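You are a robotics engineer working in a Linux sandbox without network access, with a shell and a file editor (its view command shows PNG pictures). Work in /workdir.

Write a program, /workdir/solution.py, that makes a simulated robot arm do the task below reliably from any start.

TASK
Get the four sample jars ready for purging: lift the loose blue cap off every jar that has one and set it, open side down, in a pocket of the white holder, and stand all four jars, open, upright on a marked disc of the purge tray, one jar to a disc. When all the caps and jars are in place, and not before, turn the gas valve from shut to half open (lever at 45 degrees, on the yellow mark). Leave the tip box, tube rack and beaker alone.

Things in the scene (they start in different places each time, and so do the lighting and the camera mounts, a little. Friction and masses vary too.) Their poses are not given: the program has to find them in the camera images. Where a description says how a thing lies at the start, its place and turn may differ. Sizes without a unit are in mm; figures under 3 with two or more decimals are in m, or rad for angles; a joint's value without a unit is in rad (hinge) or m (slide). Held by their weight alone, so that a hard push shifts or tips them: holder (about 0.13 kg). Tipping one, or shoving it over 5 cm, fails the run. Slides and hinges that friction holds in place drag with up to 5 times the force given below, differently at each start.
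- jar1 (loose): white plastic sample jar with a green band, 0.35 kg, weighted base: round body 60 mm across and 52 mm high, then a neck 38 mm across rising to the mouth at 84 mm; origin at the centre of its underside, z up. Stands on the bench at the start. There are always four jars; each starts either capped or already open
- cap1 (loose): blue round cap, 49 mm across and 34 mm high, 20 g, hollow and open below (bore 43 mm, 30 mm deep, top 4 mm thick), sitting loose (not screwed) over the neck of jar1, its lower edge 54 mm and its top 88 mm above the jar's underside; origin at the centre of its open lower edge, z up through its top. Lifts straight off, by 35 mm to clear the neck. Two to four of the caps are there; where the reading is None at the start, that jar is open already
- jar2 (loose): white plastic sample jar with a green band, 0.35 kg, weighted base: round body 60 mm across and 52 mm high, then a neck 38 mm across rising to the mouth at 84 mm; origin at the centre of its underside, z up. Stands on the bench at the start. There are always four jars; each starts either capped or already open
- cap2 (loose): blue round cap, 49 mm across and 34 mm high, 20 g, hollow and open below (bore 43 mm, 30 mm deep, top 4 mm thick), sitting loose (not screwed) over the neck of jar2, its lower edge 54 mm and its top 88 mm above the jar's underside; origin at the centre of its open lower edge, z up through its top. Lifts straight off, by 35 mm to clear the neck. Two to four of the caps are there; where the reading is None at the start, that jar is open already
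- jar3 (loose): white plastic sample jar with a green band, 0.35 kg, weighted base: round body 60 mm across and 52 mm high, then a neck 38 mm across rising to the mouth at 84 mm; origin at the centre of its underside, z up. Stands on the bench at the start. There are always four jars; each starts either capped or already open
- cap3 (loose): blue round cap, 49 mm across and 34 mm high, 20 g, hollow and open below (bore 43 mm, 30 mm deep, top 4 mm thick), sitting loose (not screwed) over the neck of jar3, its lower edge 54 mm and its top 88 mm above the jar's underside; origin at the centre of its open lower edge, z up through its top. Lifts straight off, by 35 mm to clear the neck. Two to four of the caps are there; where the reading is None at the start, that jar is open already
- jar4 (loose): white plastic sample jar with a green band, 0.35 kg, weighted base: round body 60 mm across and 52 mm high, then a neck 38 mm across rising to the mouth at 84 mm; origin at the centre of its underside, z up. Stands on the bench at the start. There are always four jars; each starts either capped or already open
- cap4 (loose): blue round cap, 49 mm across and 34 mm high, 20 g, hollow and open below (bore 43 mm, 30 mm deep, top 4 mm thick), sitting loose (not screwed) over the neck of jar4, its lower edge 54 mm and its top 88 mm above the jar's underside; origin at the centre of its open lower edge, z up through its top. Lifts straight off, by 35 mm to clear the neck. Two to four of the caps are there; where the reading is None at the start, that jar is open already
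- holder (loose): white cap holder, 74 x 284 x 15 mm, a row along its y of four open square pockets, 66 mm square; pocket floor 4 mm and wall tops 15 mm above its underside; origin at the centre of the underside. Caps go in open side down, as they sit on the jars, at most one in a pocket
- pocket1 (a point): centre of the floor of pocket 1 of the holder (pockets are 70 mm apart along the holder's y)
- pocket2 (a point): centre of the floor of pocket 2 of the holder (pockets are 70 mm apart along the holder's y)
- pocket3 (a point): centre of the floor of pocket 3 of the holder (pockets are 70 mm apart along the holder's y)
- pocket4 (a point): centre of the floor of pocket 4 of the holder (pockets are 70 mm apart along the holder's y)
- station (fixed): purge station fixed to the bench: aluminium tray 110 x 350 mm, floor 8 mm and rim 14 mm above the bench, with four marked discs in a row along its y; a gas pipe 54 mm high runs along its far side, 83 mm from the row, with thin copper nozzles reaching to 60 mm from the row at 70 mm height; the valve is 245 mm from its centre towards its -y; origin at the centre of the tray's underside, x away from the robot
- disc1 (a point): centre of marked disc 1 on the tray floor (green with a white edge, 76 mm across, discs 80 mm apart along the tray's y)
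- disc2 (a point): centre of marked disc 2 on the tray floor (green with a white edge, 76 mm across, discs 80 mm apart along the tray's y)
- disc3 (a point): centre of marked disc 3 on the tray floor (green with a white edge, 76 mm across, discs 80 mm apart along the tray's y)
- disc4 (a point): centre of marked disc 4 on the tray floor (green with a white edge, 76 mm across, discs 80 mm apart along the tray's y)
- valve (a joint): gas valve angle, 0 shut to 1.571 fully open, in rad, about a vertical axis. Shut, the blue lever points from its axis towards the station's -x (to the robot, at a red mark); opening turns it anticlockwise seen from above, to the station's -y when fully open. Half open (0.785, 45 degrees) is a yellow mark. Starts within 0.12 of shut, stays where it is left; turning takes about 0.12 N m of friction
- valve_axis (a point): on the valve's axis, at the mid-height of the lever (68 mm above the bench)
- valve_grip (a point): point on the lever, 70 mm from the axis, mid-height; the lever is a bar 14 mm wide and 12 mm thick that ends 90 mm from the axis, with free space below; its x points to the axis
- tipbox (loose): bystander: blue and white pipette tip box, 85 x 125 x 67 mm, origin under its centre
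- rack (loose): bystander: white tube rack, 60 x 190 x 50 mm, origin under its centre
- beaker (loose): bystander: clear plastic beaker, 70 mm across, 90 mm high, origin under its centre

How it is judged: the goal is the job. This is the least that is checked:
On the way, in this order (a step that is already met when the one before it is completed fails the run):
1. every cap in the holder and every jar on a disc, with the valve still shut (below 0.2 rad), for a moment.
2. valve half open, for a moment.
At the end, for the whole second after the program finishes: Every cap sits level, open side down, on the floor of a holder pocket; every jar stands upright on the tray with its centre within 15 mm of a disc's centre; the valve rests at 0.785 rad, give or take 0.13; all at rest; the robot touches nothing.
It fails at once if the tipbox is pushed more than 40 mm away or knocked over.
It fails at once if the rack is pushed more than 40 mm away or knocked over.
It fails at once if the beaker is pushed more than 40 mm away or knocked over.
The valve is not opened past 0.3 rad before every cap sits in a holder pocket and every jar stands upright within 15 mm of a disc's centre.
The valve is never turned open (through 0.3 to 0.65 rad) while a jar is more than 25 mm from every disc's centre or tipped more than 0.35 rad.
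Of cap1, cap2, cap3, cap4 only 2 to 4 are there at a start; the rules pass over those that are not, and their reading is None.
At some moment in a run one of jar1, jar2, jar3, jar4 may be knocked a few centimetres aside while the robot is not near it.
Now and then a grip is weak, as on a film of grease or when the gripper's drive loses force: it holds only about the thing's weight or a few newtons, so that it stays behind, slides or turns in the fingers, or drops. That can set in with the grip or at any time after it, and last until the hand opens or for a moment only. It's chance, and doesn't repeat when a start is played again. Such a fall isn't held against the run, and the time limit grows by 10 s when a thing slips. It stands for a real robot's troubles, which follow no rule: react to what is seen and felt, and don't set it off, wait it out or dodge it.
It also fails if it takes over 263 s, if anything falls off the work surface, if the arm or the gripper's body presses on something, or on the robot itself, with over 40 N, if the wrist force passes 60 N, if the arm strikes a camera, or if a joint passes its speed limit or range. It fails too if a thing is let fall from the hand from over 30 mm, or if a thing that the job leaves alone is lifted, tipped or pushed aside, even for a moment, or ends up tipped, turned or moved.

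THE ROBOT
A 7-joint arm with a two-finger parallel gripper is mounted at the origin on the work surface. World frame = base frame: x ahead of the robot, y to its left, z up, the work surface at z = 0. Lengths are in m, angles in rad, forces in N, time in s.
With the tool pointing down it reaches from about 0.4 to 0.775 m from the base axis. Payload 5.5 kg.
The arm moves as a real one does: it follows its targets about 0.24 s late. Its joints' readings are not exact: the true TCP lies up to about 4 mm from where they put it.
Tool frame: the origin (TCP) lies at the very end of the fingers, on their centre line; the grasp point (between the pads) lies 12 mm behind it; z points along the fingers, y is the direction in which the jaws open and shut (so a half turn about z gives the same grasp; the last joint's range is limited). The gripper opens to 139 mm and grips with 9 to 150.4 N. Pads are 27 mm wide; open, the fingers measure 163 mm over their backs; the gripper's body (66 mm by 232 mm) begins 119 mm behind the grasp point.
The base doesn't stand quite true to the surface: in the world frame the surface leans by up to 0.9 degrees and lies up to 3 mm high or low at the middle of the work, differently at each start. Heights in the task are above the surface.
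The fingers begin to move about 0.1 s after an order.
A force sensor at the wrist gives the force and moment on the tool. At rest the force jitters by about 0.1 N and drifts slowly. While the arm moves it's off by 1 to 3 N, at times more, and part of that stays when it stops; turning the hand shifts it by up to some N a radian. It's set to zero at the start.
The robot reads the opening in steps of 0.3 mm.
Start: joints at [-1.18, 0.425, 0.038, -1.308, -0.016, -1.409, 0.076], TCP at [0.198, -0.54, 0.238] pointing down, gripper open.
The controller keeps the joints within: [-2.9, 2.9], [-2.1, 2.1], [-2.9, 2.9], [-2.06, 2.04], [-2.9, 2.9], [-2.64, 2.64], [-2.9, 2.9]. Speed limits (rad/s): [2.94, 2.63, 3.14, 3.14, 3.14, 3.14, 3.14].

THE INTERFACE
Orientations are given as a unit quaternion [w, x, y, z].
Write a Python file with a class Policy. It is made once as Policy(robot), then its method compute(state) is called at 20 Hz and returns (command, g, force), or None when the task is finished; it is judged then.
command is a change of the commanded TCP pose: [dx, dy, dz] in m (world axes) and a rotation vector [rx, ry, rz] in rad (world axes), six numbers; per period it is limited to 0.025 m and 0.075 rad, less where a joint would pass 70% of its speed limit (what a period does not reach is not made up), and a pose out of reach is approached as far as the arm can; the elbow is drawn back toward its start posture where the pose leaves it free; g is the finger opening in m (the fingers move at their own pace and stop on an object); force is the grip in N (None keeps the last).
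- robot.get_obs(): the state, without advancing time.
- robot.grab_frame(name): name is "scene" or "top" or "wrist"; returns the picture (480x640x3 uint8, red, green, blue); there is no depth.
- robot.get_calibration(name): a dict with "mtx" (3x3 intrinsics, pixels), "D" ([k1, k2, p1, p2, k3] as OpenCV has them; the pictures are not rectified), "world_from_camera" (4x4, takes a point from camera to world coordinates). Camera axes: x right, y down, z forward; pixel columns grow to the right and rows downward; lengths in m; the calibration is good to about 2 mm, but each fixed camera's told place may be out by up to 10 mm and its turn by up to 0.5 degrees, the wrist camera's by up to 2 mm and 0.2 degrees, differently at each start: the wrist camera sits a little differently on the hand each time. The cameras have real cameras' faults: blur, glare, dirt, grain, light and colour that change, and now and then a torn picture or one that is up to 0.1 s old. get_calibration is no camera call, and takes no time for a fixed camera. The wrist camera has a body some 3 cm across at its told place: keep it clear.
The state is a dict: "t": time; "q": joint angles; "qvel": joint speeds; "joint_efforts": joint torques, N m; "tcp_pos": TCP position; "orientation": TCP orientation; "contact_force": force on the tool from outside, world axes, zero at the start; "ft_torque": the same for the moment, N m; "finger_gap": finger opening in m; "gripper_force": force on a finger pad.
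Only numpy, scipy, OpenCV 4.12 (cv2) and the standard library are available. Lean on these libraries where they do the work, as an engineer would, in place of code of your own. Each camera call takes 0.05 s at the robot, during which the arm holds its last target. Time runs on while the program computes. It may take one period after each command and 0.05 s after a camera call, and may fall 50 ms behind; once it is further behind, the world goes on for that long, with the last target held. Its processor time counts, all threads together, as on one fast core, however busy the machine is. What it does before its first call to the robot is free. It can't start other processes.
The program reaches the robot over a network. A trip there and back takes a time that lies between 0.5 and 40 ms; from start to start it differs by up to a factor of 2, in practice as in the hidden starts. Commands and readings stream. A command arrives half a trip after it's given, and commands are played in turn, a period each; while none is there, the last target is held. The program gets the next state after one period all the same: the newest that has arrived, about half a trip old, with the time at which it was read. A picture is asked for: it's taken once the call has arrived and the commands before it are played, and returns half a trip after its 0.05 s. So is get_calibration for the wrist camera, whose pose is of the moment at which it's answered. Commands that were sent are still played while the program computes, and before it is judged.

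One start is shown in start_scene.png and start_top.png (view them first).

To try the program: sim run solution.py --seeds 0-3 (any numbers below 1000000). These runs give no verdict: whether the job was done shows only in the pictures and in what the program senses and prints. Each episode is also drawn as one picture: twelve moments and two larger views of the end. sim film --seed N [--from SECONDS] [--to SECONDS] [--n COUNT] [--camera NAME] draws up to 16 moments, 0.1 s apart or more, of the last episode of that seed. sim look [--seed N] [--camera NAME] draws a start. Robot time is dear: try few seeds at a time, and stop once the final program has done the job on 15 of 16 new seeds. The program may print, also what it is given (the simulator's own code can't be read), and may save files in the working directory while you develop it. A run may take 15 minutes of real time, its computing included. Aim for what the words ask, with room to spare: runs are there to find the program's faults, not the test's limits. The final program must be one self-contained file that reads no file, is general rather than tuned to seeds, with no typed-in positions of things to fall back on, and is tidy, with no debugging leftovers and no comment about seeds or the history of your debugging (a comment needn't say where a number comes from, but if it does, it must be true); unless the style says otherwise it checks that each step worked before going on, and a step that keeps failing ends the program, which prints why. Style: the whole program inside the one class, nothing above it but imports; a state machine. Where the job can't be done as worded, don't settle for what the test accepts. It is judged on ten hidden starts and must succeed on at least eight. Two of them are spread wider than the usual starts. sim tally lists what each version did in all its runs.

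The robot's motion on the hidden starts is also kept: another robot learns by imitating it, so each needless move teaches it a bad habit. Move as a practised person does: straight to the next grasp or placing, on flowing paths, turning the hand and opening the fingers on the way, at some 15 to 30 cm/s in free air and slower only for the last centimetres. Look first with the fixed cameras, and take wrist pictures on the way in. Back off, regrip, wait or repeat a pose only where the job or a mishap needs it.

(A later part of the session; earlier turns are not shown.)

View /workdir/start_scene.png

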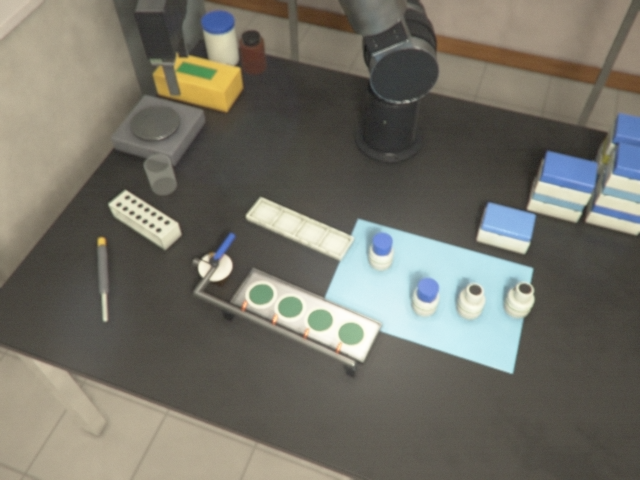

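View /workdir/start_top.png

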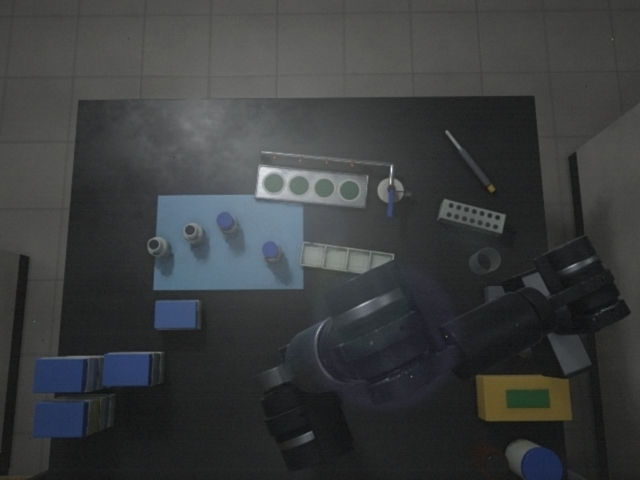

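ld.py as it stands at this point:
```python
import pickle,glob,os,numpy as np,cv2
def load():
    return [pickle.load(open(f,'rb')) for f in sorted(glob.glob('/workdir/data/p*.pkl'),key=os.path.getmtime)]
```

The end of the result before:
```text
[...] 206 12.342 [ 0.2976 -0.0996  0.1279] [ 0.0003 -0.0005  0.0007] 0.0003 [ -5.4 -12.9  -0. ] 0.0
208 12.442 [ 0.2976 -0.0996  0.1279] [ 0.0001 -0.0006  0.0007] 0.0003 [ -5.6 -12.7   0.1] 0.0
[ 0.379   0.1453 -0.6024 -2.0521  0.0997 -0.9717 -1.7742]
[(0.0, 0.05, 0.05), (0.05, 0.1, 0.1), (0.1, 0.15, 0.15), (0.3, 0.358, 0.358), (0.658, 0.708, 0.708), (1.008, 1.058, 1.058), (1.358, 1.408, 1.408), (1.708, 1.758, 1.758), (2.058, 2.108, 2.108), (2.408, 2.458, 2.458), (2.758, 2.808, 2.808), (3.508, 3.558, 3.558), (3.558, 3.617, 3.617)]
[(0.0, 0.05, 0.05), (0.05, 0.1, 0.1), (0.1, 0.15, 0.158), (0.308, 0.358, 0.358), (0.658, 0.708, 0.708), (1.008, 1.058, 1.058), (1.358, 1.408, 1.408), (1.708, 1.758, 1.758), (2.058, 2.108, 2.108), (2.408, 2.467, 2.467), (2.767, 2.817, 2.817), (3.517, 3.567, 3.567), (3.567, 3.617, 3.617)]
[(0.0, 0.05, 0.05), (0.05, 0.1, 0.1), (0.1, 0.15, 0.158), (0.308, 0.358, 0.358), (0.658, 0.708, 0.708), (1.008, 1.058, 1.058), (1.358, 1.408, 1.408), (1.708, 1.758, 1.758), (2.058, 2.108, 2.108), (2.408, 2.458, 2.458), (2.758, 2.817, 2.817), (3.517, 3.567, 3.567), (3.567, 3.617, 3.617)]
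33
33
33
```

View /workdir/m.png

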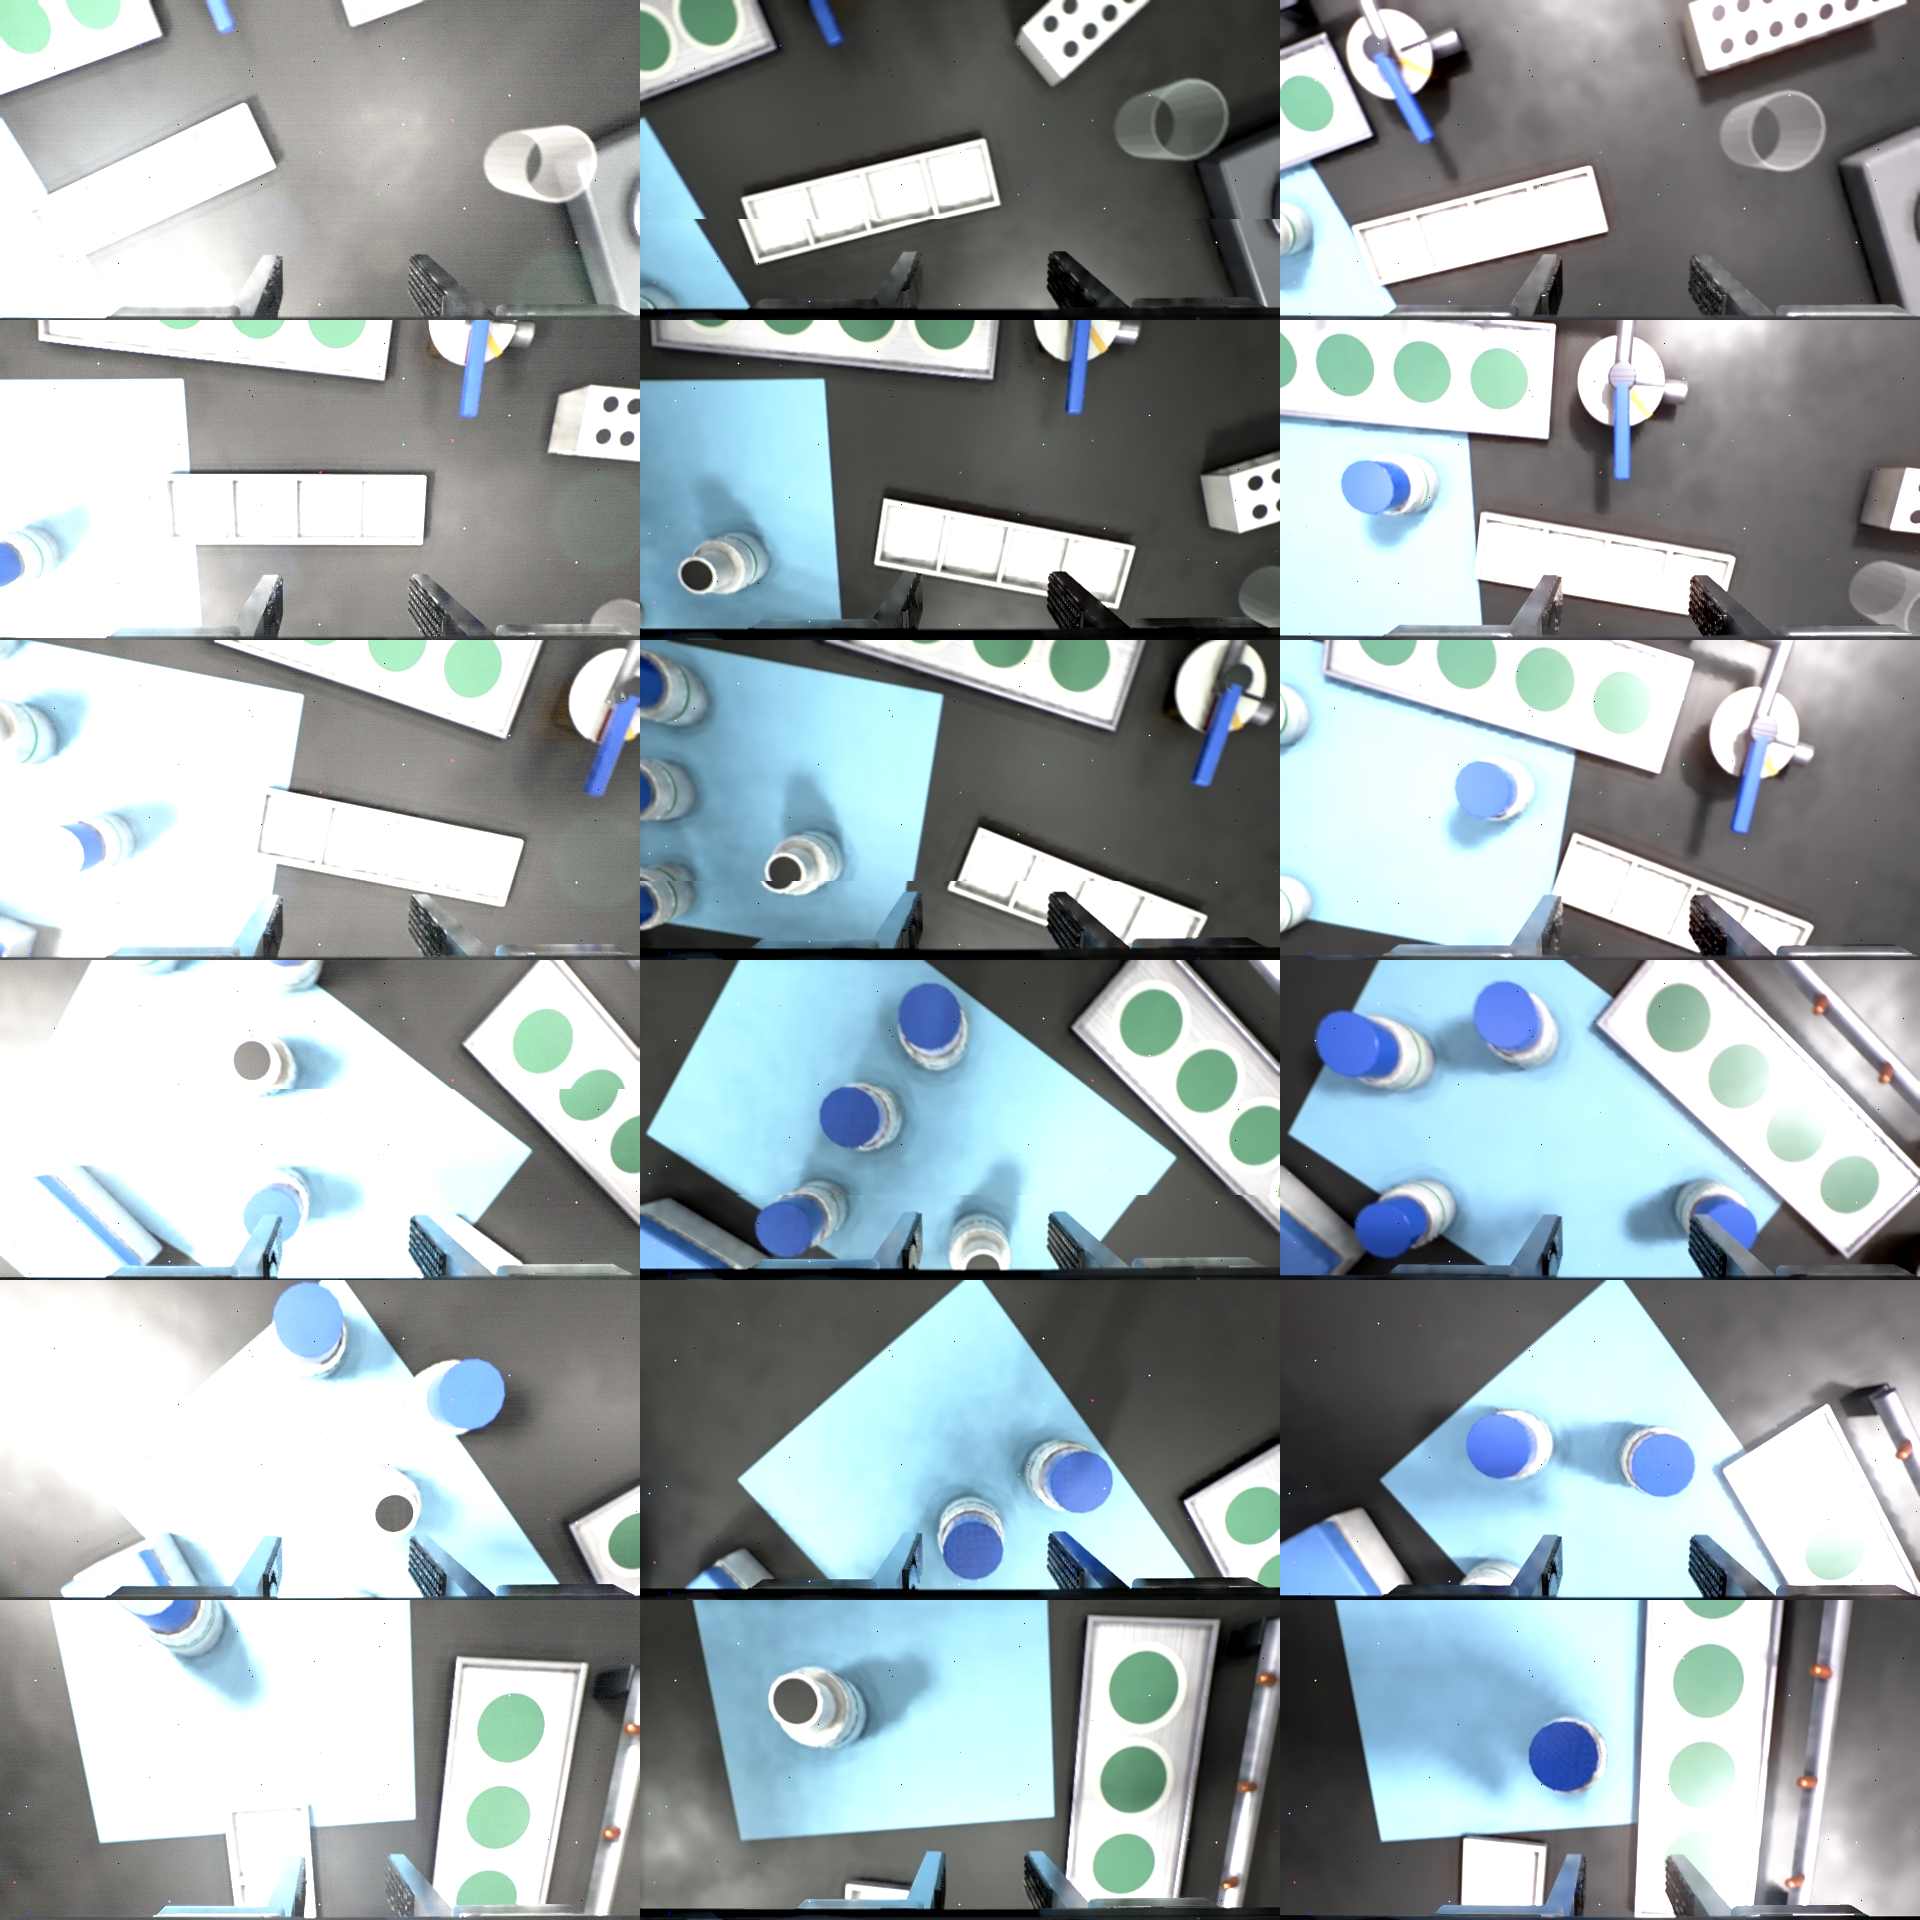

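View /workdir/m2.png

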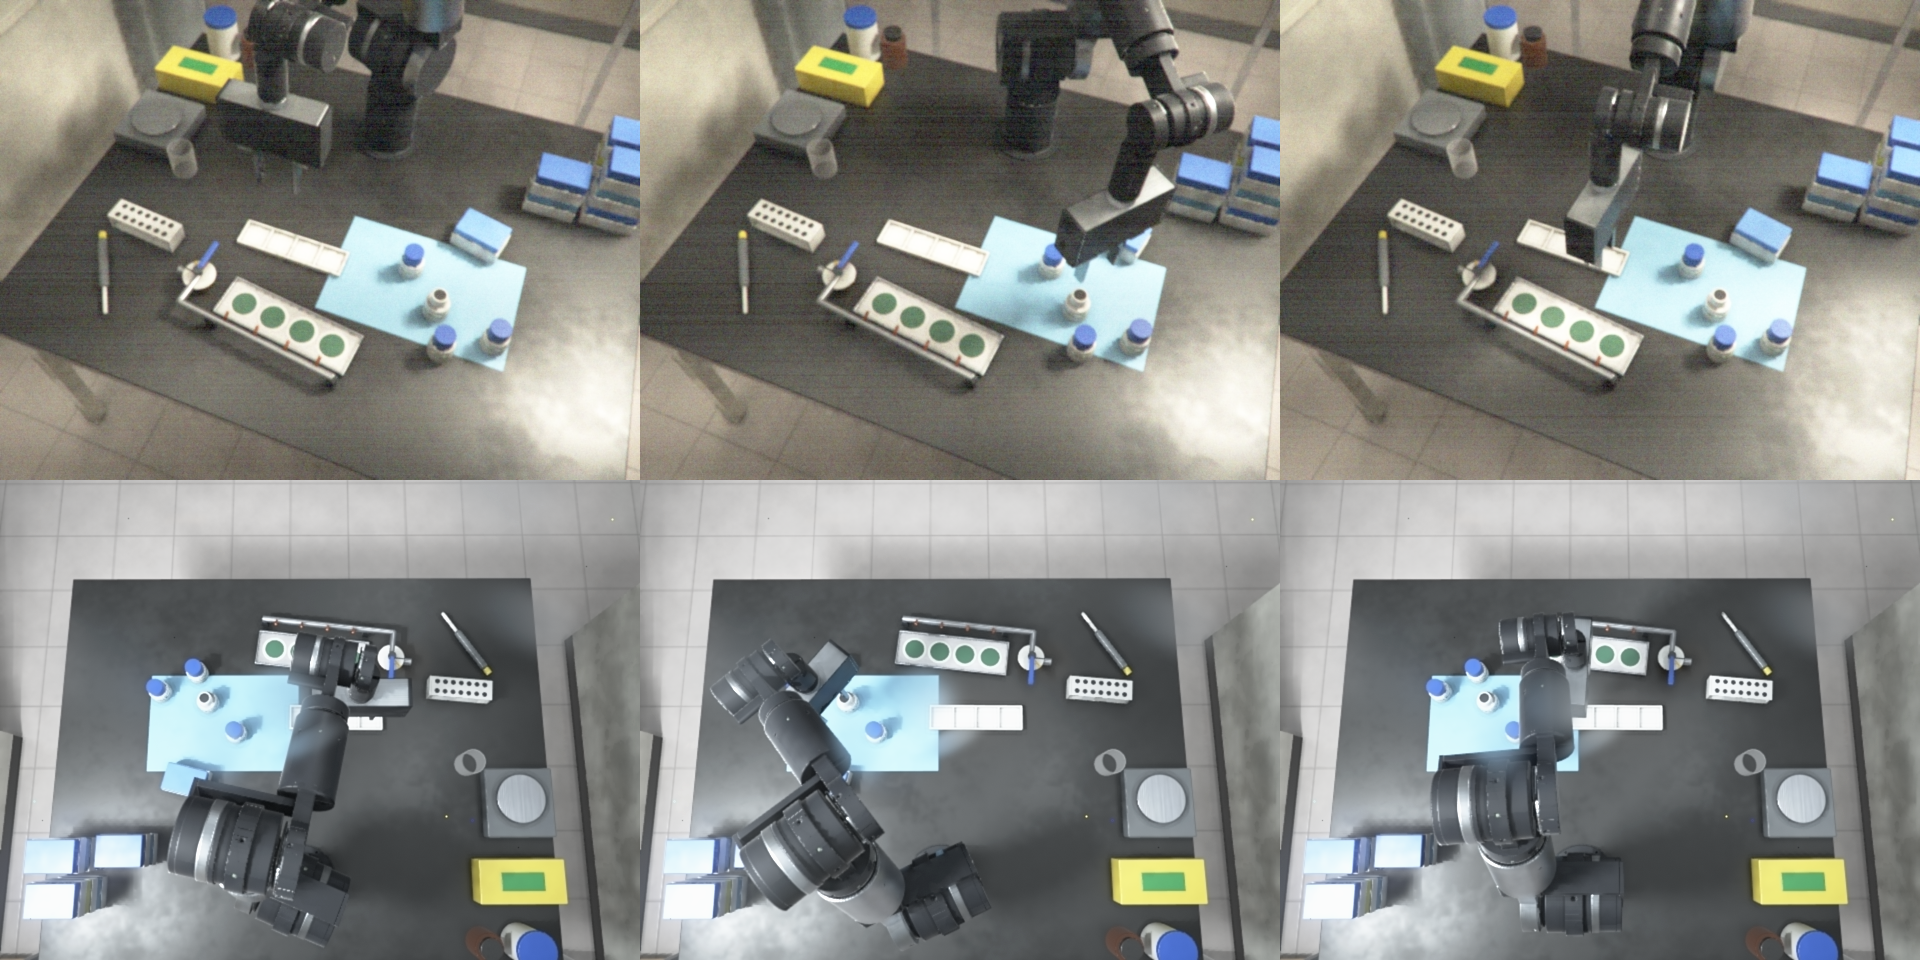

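```bash
cd /workdir; cat > vis.py <<'E'
from types import SimpleNamespace

import cv2
import numpy as np
from scipy import ndimage
from scipy.spatial.transform import Rotation


class Policy:
    JAR_R, JAR_SHOULDER, NECK_R, MOUTH_R, JAR_TOP = 0.030, 0.052, 0.019, 0.015, 0.084
    CAP_R, CAP_H, CAP_SEAT = 0.0245, 0.034, 0.054
    HOLDER_HALF, HOLDER_FLOOR, HOLDER_TOP = (0.037, 0.142), 0.004, 0.015
    POCKET_HALF, POCKET_Y = 0.033, (-0.105, -0.035, 0.035, 0.105)
    TRAY_HALF, TRAY_FLOOR, TRAY_TOP = (0.055, 0.175), 0.008, 0.014
    GREEN_R, DISC_Y = 0.030, (-0.12, -0.04, 0.04, 0.12)
    VALVE_Y, LEVER_END, LEVER_HALF, LEVER_Z, LEVER_GRIP = -0.245, 0.090, 0.007, 0.068, 0.070
    TIPBOX_HALF, TIPBOX_TOP = (0.0425, 0.0625), 0.067
    TINTS = {"light": (1, 0, 0), "blue": (0, -1, 1), "green": (-0.5, 1, -0.5), "warm": (1, 0, -1)}

    def __init__(self):
        self.maps = {}

    # pictures
    def make_view(self, name, picture, cal, world_from_camera):
        if name not in self.maps:
            self.maps[name] = cv2.initUndistortRectifyMap(
                cal["mtx"], cal["D"], None, cal["mtx"], (640, 480), cv2.CV_16SC2)
        picture = cv2.remap(cv2.medianBlur(picture, 3), *self.maps[name], cv2.INTER_LINEAR,
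                            borderMode=cv2.BORDER_REPLICATE)
        if name == "wrist":
            picture = picture[:306]
        return SimpleNamespace(name=name, picture=picture, fields={}, hidden=[],
                               eye=world_from_camera[:3, 3],
                               matrix=cal["mtx"] @ np.linalg.inv(world_from_camera)[:3])

    def edge_field(self, view, tint, blur):
        if (tint, blur) not in view.fields:
            if blur:
                field = cv2.GaussianBlur(self.edge_field(view, tint, 0), None, blur)
            else:
                image = cv2.transform(view.picture.astype(np.float32), np.float32([self.TINTS[tint]]))
                image = cv2.GaussianBlur(image, None, 1.0)
                gx, gy = (cv2.Sobel(image, -1, dx, 1 - dx, scale=0.125) for dx in (1, 0))
                size = cv2.magnitude(gx, gy)
                scale = cv2.dilate(size, np.ones((5, 5))) + np.float32(1.0 + 3 * np.median(size[::8, ::8]))
                field = cv2.merge([gx / scale, gy / scale])
            view.fields[tint, blur] = field
        return view.fields[tint, blur]

    @staticmethod
    def project(view, points):
        h = points @ view.matrix[:, :3].T + view.matrix[:, 3]
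        return h[..., :2] / h[..., 2:]

    @staticmethod
    def to_world(pose, points):
        c, s = np.cos(pose[3]), np.sin(pose[3])
        return np.asarray(points) @ np.array([[c, s, 0], [-s, c, 0], [0, 0, 1]]) + pose[:3]

    @staticmethod
    def to_local(pose, points):
        c, s = np.cos(pose[3]), np.sin(pose[3])
        return (np.asarray(points) - pose[:3]) @ np.array([[c, -s, 0], [s, c, 0], [0, 0, 1]])

    # outlines
    @staticmethod
    def circle(radius, y=0.0, n=20):
        a = np.arange(n) * 2 * np.pi / n
        return radius / np.cos(np.pi / n) * np.c_[np.cos(a), np.sin(a)] + (0, y)

    @staticmethod
    def rectangle(half, centre=(0, 0)):
        return np.array([(1, 1), (-1, 1), (-1, -1), (1, -1)]) * half + centre

    @staticmethod
    def outline(corners, low, high, eye, spacing=0.02):
        """Silhouette of an upright prism seen from eye: points and anticlockwise tangents."""
        ends = np.roll(corners, -1, 0)
        side, to_eye = ends - corners, eye[:2] - corners
        z = np.where(side[:, 1] * to_eye[:, 0] > side[:, 0] * to_eye[:, 1], low, high)
        loop = np.hstack([corners, z[:, None], ends, z[:, None]]).reshape(-1, 3)
        steps = np.roll(loop, -1, 0) - loop
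        counts = np.ceil(np.linalg.norm(steps, axis=1) / spacing).astype(int)
        share = np.concatenate([(np.arange(n) + 0.5) / n for n in counts if n])
        steps = np.repeat(steps, counts, 0)
        return np.hstack([np.repeat(loop, counts, 0) + share[:, None] * steps, steps])

    @staticmethod
    def unhidden(edges, radius, low, high, eye):
        z = np.linspace(low, high, 4)[:, None, None]
        p = edges[:, :3]
        on_ray = p[:, :2] + (eye[:2] - p[:, :2]) * (z - p[:, 2:]) / (eye[2] - p[:, 2:])
        return edges[np.linalg.norm(on_ray, axis=2).min(0) > radius + 0.002]

    def model(self, kind, eye):
        """list of (edges, tint, sign, weight)"""
        def ring(radius, low, high, y=0.0, n=20):
            return self.outline(self.circle(radius, y, n), low, high, eye)
        if kind in ("capped", "open"):
            radius, top = (self.CAP_R, self.CAP_SEAT + self.CAP_H) if kind == "capped" else (self.NECK_R, self.JAR_TOP)
            body = self.unhidden(ring(self.JAR_R, 0, self.JAR_SHOULDER), radius, self.JAR_SHOULDER, top, eye)
            if kind == "capped":
                return [(ring(radius, self.CAP_SEAT, top), "blue", 1, 0.8), (body, "light", 0, 0.2)]
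            mouth = ring(self.MOUTH_R, top, top)
            return [(mouth, "light", -1, 0.3), (mouth, "light", 0, 0.15), (ring(radius, top, top), "light", 1, 0.15),
                    (body, "light", 0, 0.2), (body, "warm", 1, 0.2)]
        if kind == "station":
            discs = np.vstack([ring(self.GREEN_R, self.TRAY_FLOOR, self.TRAY_FLOOR, y, 12) for y in self.DISC_Y])
            return [(discs, "green", 1, 1.0)]
        if kind == "holder":
            rim = self.rectangle(self.HOLDER_HALF)
            edges = np.vstack([self.outline(rim, low, self.HOLDER_TOP, eye, 0.03) for low in (0, self.HOLDER_TOP)])
            return [(edges, "light", 1, 1.0)]
        if kind == "tipbox":
            return [(self.outline(self.rectangle(self.TIPBOX_HALF), self.TIPBOX_TOP - 0.012, self.TIPBOX_TOP, eye), "warm", -1, 1.0)]
        if kind == "lever":
            bar = self.rectangle((0.039, self.LEVER_HALF), (0.039 - self.LEVER_END, 0))
            return [(self.outline(bar, self.LEVER_Z - 0.006, self.LEVER_Z + 0.006, eye, 0.005), "blue", 1, 1.0)]

    def probe(self, view, kind, pose):
        parts, seen = [], 0.0
        for edges, tint, sign, weight in self.model(kind, self.to_local(pose, view.eye)):
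            pixels = self.project(view, self.to_world(pose, edges[:, :3]))
            along = self.project(view, self.to_world(pose, edges[:, :3] + 0.1 * edges[:, 3:])) - pixels
            along /= np.linalg.norm(along, axis=1, keepdims=True) + 1e-9
            keep = np.all((pixels > 3) & (pixels < np.array(view.picture.shape[1::-1]) - 4), axis=1)
            if keep.any():
                parts.append((edges[keep, :3], np.float32(along[keep]), tint, sign, weight / len(edges)))
                seen += weight * keep.mean()
        return parts, seen

    def score(self, view, parts, pose, shifts, blur):
        total = np.zeros(len(shifts), np.float32)
        moved = np.float32(shifts @ view.matrix[:, :3].T)
        for points, along, tint, sign, weight in parts:
            h = np.float32(self.to_world(pose, points) @ view.matrix[:, :3].T + view.matrix[:, 3])
            u, v, w = (h[:, i, None] + moved[:, i] for i in range(3))
            gx, gy = cv2.split(cv2.remap(self.edge_field(view, tint, blur), u / w, v / w, cv2.INTER_LINEAR))
            across = gx * along[:, 1:] - gy * along[:, :1]
            skew = np.abs(gx * along[:, :1] + gy * along[:, 1:])
            total += weight * (sign * across - 0.5 * skew if sign else np.abs(across) - skew).sum(0)
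        return total

    @staticmethod
    def grid(*axes):
        return np.stack(np.meshgrid(*axes, indexing="ij"), -1).reshape(-1, len(axes))

    def refine(self, views, kind, pose, step, free_z=False, levels=4):
        pose = np.array(pose, float)
        probes = [self.probe(v, kind, pose) for v in views]
        seen = sum(s for _, s in probes)
        if seen < 0.3:
            return pose, 0.0
        turns = (0,) if kind in ("capped", "open") else (-1, 0, 1)
        unit = self.grid(range(-2, 3), range(-2, 3), (-2, 0, 2) if free_z else (0,))
        for _ in range(levels):
            scores = np.array([sum(self.score(v, parts, pose + (0, 0, 0, 8 * step * t), unit * step, 0)
                                   for v, (parts, _) in zip(views, probes)) for t in turns])
            t, i = np.unravel_index(scores.argmax(), scores.shape)
            pose += np.r_[unit[i], 8 * turns[t]] * step
            step *= 0.55
        return pose, scores.max() / seen

    def scan(self, view, kind, centre, reach, yaws, step, count):
        xs, ys = (np.arange(-r, r + step / 2, step) for r in reach)
        shifts = self.grid(xs, ys, (0,))
        scores = []
        for yaw in yaws:
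            pose = np.r_[centre[:3], yaw]
            scores.append(self.score(view, self.probe(view, kind, pose)[0], pose, shifts, 1.5))
        scores = np.array(scores)
        best = scores.max(0).reshape(len(xs), len(ys))
        peaks = np.flatnonzero(best == ndimage.maximum_filter(best, 5))
        peaks = peaks[np.argsort(-best.flat[peaks])[:count]]
        return [self.refine([view], kind, np.r_[centre[:3] + shifts[i], yaws[scores[:, i].argmax()]], step / 2.5) for i in peaks]
E
cat > t1.py <<'E'
from ld import *
from vis import Policy
import time,sys
np.set_printoptions(precision=3,suppress=True,linewidth=200)
cv2.setNumThreads(1)
D=load();P=Policy();out=[]
def draw(P,v,im,kind,pose,col):
    for pts,al,*_ in P.probe(v,kind,pose)[0]:
        for p in P.project(v,P.to_world(pose,pts)): cv2.circle(im,(int(p[0]+.5),int(p[1]+.5)),0,col,1)
for k,d in enumerate(D):
  for n in ('scene','top'):
    t=time.process_time()
    v=P.make_view(n,np.mean(d[n],0).astype('u1'),d['c'+n],d['c'+n]['world_from_camera'])
    im=v.picture[:,:,::-1].copy(); s=f'{k} {n[:3]} '
    for kind,yaws in(('station',np.arange(-.72,.73,.12)),('holder',np.arange(-.72,.73,.12)),('tipbox',np.arange(-1.5,1.6,.2))):
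        r=sorted(P.scan(v,kind,np.array([.5,0,0]),(.3,.6),yaws,.01,3),key=lambda a:-a[1])
        s+=f'{kind[:2]} {r[0][0][[0,1,3]]} {r[0][1]:.2f}/{r[1][1]:.2f} '
        draw(P,v,im,kind,r[0][0],(0,0,255))
    c=[]
    for kind in('capped','open'):
        for y in(-.1,.2,.5):
          c+=[(sc,kind,p) for p,sc in P.scan(v,kind,np.array([.5,y,0]),(.3,.16),[0],.006,4)]
    c.sort(key=lambda a:-a[0]);J=[]
    for a in c:
        if all(np.linalg.norm(a[2]-b[2])>.05 for b in J):J.append(a)
    for a in J[:4]: draw(P,v,im,a[1],a[2],(0,0,255))
    print(s,' '.join(f'{a[1][0]}{a[0]:.2f}' for a in J[:6]),f'{time.process_time()-t:.2f}s')
    if n=='scene':out.append(im[160:400,160:560])
cv2.imwrite('m.png',np.vstack([np.hstack(out[i:i+4]) for i in range(0,24,4)]))
E
OMP_NUM_THREADS=1 python3 t1.py
```

View /workdir/m.png

```text
0 sce st [0.667 0.142 0.11 ] 0.71/0.53 ho [ 0.528 -0.217 -0.116] 0.70/0.38 ti [ 0.249  0.358 -0.165] 0.70/0.42  c0.65 c0.59 c0.58 c0.54 c0.24 c0.20 0.28s
0 top st [0.649 0.155 0.108] 0.71/0.51 ho [ 0.51  -0.204 -0.11 ] 0.78/0.45 ti [ 0.232  0.374 -0.235] 0.73/0.39  c0.65 c0.64 c0.63 c0.63 c0.30 c0.30 0.26s
1 sce st [ 0.675 -0.032 -0.116] 0.67/0.49 ho [ 0.462 -0.105 -0.004] 0.66/0.38 ti [ 0.266  0.345 -0.245] 0.72/0.38  c0.59 c0.57 c0.55 o0.41 c0.21 c0.20 0.25s
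1 top st [ 0.698 -0.033 -0.13 ] 0.74/0.55 ho [ 0.489 -0.105 -0.014] 0.74/0.49 ti [ 0.296  0.345 -0.25 ] 0.67/0.41  c0.72 c0.67 c0.61 o0.47 c0.26 c0.23 0.25s
2 sce st [ 0.676 -0.002 -0.101] 0.72/0.52 ho [ 0.411 -0.192 -0.19 ] 0.62/0.43 ti [0.219 0.354 0.035] 0.78/0.40  c0.64 c0.58 c0.57 o0.37 c0.27 c0.23 0.26s
2 top st [ 0.678 -0.002 -0.108] 0.78/0.59 ho [ 0.42  -0.184 -0.195] 0.73/0.46 ti [ 0.231  0.356 -0.035] 0.72/0.43  c0.63 c0.62 c0.62 o0.54 c0.30 c0.29 0.24s
3 sce st [ 0.6    0.005 -0.093] 0.73/0.56 ho [ 0.385 -0.201 -0.222] 0.74/0.43 ti [0.236 0.367 0.082] 0.81/0.37  c0.70 c0.65 c0.61 o0.47 c0.26 c0.24 0.27s
3 top st [ 0.613 -0.005 -0.106] 0.68/0.51 ho [ 0.368  0.155 -0.005] 0.45/0.41 ti [0.248 0.359 0.078] 0.72/0.45  c0.65 c0.63 c0.60 o0.44 c0.28 c0.22 0.24s
4 sce st [ 0.529 -0.06   0.024] 0.71/0.54 ho [ 0.368 -0.287 -0.19 ] 0.74/0.38 ti [0.308 0.423 0.128] 0.79/0.52  c0.62 c0.61 o0.46 o0.43 c0.29 c0.29 0.28s
4 top st [ 0.525 -0.068  0.02 ] 0.76/0.62 ho [0.581 0.315 0.005] 0.40/0.36 ti [0.297 0.417 0.114] 0.63/0.33  c0.60 c0.58 o0.45 o0.42 c0.40 c0.31 0.28s
5 sce st [ 0.693  0.01  -0.042] 0.66/0.48 ho [ 0.523 -0.096 -0.222] 0.67/0.42 ti [ 0.285  0.398 -0.155] 0.72/0.33  c0.56 c0.51 o0.43 o0.35 c0.24 c0.23 0.28s
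5 top st [ 0.693  0.015 -0.065] 0.73/0.53 ho [ 0.525 -0.089 -0.245] 0.73/0.49 ti [ 0.43   0.043 -1.536] 0.32/0.30  c0.64 c0.50 o0.41 c0.39 c0.22 c0.21 0.26s
6 sce st [ 0.663 -0.025 -0.024] 0.64/0.46 ho [ 0.518 -0.076 -0.128] 0.59/0.38 ti [0.266 0.395 0.365] 0.69/0.33  c0.55 c0.54 c0.54 o0.25 c0.20 c0.16 0.26s
6 top st [ 0.655 -0.028 -0.022] 0.67/0.51 ho [ 0.512 -0.079 -0.14 ] 0.73/0.47 ti [0.258 0.392 0.365] 0.63/0.40  c0.67 c0.62 c0.61 o0.51 c0.29 c0.24 0.23s
7 sce st [ 0.651 -0.014  0.07 ] 0.71/0.52 ho [ 0.438 -0.1   -0.143] 0.60/0.39 ti [ 0.296  0.411 -0.073] 0.76/0.40  c0.60 c0.59 c0.55 c0.55 c0.37 c0.31 0.25s
7 top st [ 0.641 -0.015  0.07 ] 0.52/0.38 ho [ 0.429 -0.101 -0.132] 0.76/0.49 ti [ 0.277  0.412 -0.083] 0.56/0.45  c0.64 c0.58 c0.58 c0.55 c0.29 c0.26 0.27s
8 sce st [ 0.676  0.018 -0.065] 0.68/0.51 ho [ 0.429 -0.201  0.022] 0.74/0.51 ti [0.255 0.347 0.071] 0.79/0.38  c0.74 c0.70 c0.69 c0.66 c0.29 c0.28 0.24s
8 top st [ 0.692  0.012 -0.065] 0.72/0.55 ho [ 0.445 -0.208  0.022] 0.71/0.45 ti [0.267 0.335 0.118] 0.64/0.33  c0.69 c0.67 c0.63 c0.61 c0.31 c0.30 0.24s
9 sce st [0.649 0.042 0.07 ] 0.71/0.53 ho [ 0.525 -0.141  0.055] 0.70/0.43 ti [ 0.277  0.345 -0.165] 0.72/0.39  c0.59 c0.59 c0.55 o0.37 c0.27 c0.24 0.26s
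9 top st [0.662 0.036 0.07 ] 0.62/0.45 ho [ 0.539 -0.148  0.05 ] 0.68/0.45 ti [0.621 0.108 0.08 ] 0.28/0.25  c0.42 c0.40 c0.40 o0.27 c0.25 c0.15 0.26s
10 sce st [ 0.604  0.012 -0.083] 0.72/0.55 ho [ 0.462 -0.263  0.032] 0.69/0.38 ti [0.252 0.421 0.081] 0.73/0.44  c0.60 c0.57 o0.45 o0.35 c0.26 c0.23 0.25s
10 top st [ 0.599  0.004 -0.092] 0.75/0.57 ho [ 0.457 -0.271  0.024] 0.81/0.42 ti [0.251 0.413 0.072] 0.76/0.42  c0.62 c0.59 o0.45 o0.37 c0.34 c0.25 0.26s
11 sce st [ 0.678 -0.005 -0.116] 0.65/0.48 ho [ 0.412 -0.101 -0.212] 0.44/0.36 ti [ 0.274  0.394 -0.3  ] 0.72/0.40  c0.66 c0.61 c0.61 c0.59 c0.32 c0.30 0.28s
11 top st [ 0.251  0.421 -0.24 ] 0.08/0.07 ho [ 0.529 -0.531 -0.179] 0.43/0.40 ti [ 0.271  0.402 -0.245] 0.36/0.17  c0.35 c0.33 c0.17 c0.15 c0.14 c0.12 0.24s
12 sce st [ 0.68   0.009 -0.088] 0.74/0.54 ho [ 0.499 -0.192 -0.216] 0.76/0.49 ti [ 0.271  0.341 -0.264] 0.73/0.46  c0.64 c0.62 c0.62 c0.59 c0.28 c0.24 0.26s
12 top st [ 0.678  0.018 -0.083] 0.74/0.54 ho [ 0.496 -0.183 -0.218] 0.76/0.42 ti [ 0.256  0.352 -0.25 ] 0.74/0.32  c0.63 c0.61 c0.59 c0.58 c0.32 c0.29 0.25s
13 sce st [ 0.615  0.028 -0.055] 0.75/0.57 ho [ 0.401 -0.18  -0.253] 0.72/0.47 ti [0.262 0.388 0.278] 0.79/0.38  c0.68 c0.64 c0.62 c0.61 c0.19 c0.18 0.25s
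13 top st [ 0.628  0.033 -0.061] 0.69/0.51 ho [ 0.416 -0.177 -0.25 ] 0.71/0.43 ti [0.274 0.395 0.273] 0.57/0.36  c0.61 c0.56 c0.55 c0.54 c0.20 c0.19 0.27s
14 sce st [0.648 0.006 0.093] 0.62/0.46 ho [ 0.501 -0.224 -0.013] 0.72/0.48 ti [ 0.283  0.427 -0.165] 0.68/0.42  c0.67 c0.61 c0.60 c0.59 c0.28 c0.26 0.27s
14 top st [0.646 0.006 0.098] 0.69/0.50 ho [ 0.499 -0.224 -0.005] 0.79/0.47 ti [ 0.271  0.428 -0.235] 0.62/0.42  c0.65 c0.62 c0.62 c0.60 c0.34 c0.31 0.27s
15 sce st [ 0.573 -0.001 -0.108] 0.72/0.58 ho [ 0.423 -0.094 -0.128] 0.73/0.44 ti [0.284 0.392 0.112] 0.76/0.43  c0.67 c0.66 c0.62 o0.39 c0.31 c0.28 0.27s
15 top st [ 0.571 -0.002 -0.11 ] 0.77/0.63 ho [ 0.419 -0.097 -0.132] 0.60/0.46 ti [0.278 0.392 0.11 ] 0.64/0.34  c0.65 c0.63 c0.61 o0.51 c0.30 c0.29 0.26s
16 sce st [ 0.611  0.075 -0.036] 0.68/0.52 ho [ 0.438 -0.257  0.019] 0.68/0.39 ti [ 0.273  0.399 -0.055] 0.68/0.37  c0.60 c0.59 c0.56 c0.52 c0.33 c0.31 0.26s
16 top st [ 0.6    0.052 -0.032] 0.71/0.53 ho [ 0.428 -0.282  0.027] 0.71/0.50 ti [ 0.255  0.378 -0.046] 0.66/0.37  c0.65 c0.63 c0.62 c0.60 c0.30 c0.28 0.24s
17 sce st [ 0.642 -0.048 -0.019] 0.72/0.55 ho [ 0.478 -0.152 -0.037] 0.70/0.35 ti [ 0.295  0.339 -0.092] 0.73/0.43  c0.60 c0.58 c0.57 c0.57 c0.22 c0.20 0.21s
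17 top st [ 0.622 -0.038 -0.032] 0.74/0.54 ho [ 0.458 -0.141 -0.05 ] 0.79/0.51 ti [ 0.281  0.352 -0.041] 0.50/0.39  c0.72 c0.59 c0.56 c0.51 c0.19 c0.18 0.23s
18 sce st [ 0.686  0.073 -0.106] 0.67/0.49 ho [ 0.485 -0.163 -0.065] 0.68/0.43 ti [ 0.327  0.378 -0.464] 0.66/0.37  c0.63 c0.61 c0.61 c0.58 c0.25 c0.21 0.24s
18 top st [ 0.685  0.072 -0.106] 0.63/0.48 ho [ 0.482 -0.168 -0.07 ] 0.66/0.48 ti [0.377 0.052 1.565] 0.41/0.35  c0.60 c0.54 c0.47 c0.35 c0.21 c0.18 0.23s
19 sce st [ 0.675 -0.018 -0.101] 0.74/0.54 ho [ 0.522 -0.161 -0.065] 0.69/0.42 ti [ 0.234  0.337 -0.056] 0.76/0.39  c0.67 c0.63 c0.63 o0.46 c0.33 c0.32 0.25s
19 top st [ 0.693 -0.007 -0.106] 0.75/0.57 ho [ 0.541 -0.15  -0.07 ] 0.82/0.48 ti [ 0.252  0.345 -0.064] 0.74/0.40  c0.71 c0.66 c0.63 o0.50 c0.31 c0.29 0.23s
20 sce st [ 0.552  0.022 -0.005] 0.58/0.44 ho [ 0.428 -0.188  0.037] 0.47/0.31 ti [0.275 0.363 0.305] 0.69/0.40  c0.62 c0.60 c0.52 o0.42 c0.28 c0.20 0.23s
20 top st [0.549 0.017 0.008] 0.69/0.52 ho [ 0.43  -0.195  0.088] 0.74/0.47 ti [0.257 0.355 0.336] 0.68/0.43  c0.65 c0.62 c0.61 o0.53 c0.24 c0.23 0.24s
21 sce st [ 0.556  0.106 -0.101] 0.60/0.45 ho [ 0.372 -0.288 -0.218] 0.66/0.38 ti [0.229 0.428 0.147] 0.68/0.38  c0.56 c0.52 c0.52 o0.35 c0.25 c0.23 0.23s
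21 top st [ 0.569  0.117 -0.1  ] 0.77/0.59 ho [ 0.389 -0.276 -0.212] 0.68/0.46 ti [0.24  0.44  0.165] 0.73/0.46  c0.65 c0.62 c0.62 o0.48 c0.30 c0.27 0.25s
22 sce st [ 0.574 -0.066  0.032] 0.74/0.58 ho [ 0.397 -0.235  0.014] 0.71/0.42 ti [ 0.244  0.417 -0.108] 0.81/0.39  c0.70 c0.67 c0.67 c0.64 c0.32 c0.28 0.22s
22 top st [ 0.584 -0.078  0.032] 0.78/0.62 ho [ 0.41  -0.246  0.028] 0.66/0.42 ti [ 0.252  0.408 -0.09 ] 0.76/0.37  c0.64 c0.61 c0.59 c0.58 c0.32 c0.29 0.22s
23 sce st [ 0.622  0.095 -0.101] 0.76/0.52 ho [ 0.41  -0.132 -0.185] 0.73/0.49 ti [ 0.237  0.415 -0.165] 0.75/0.46  c0.72 c0.66 c0.66 c0.66 c0.30 c0.30 0.22s
23 top st [ 0.631  0.081 -0.1  ] 0.77/0.57 ho [ 0.418 -0.146 -0.179] 0.66/0.48 ti [ 0.238  0.402 -0.235] 0.72/0.30  c0.67 c0.64 c0.60 c0.56 c0.31 c0.30 0.22s
```

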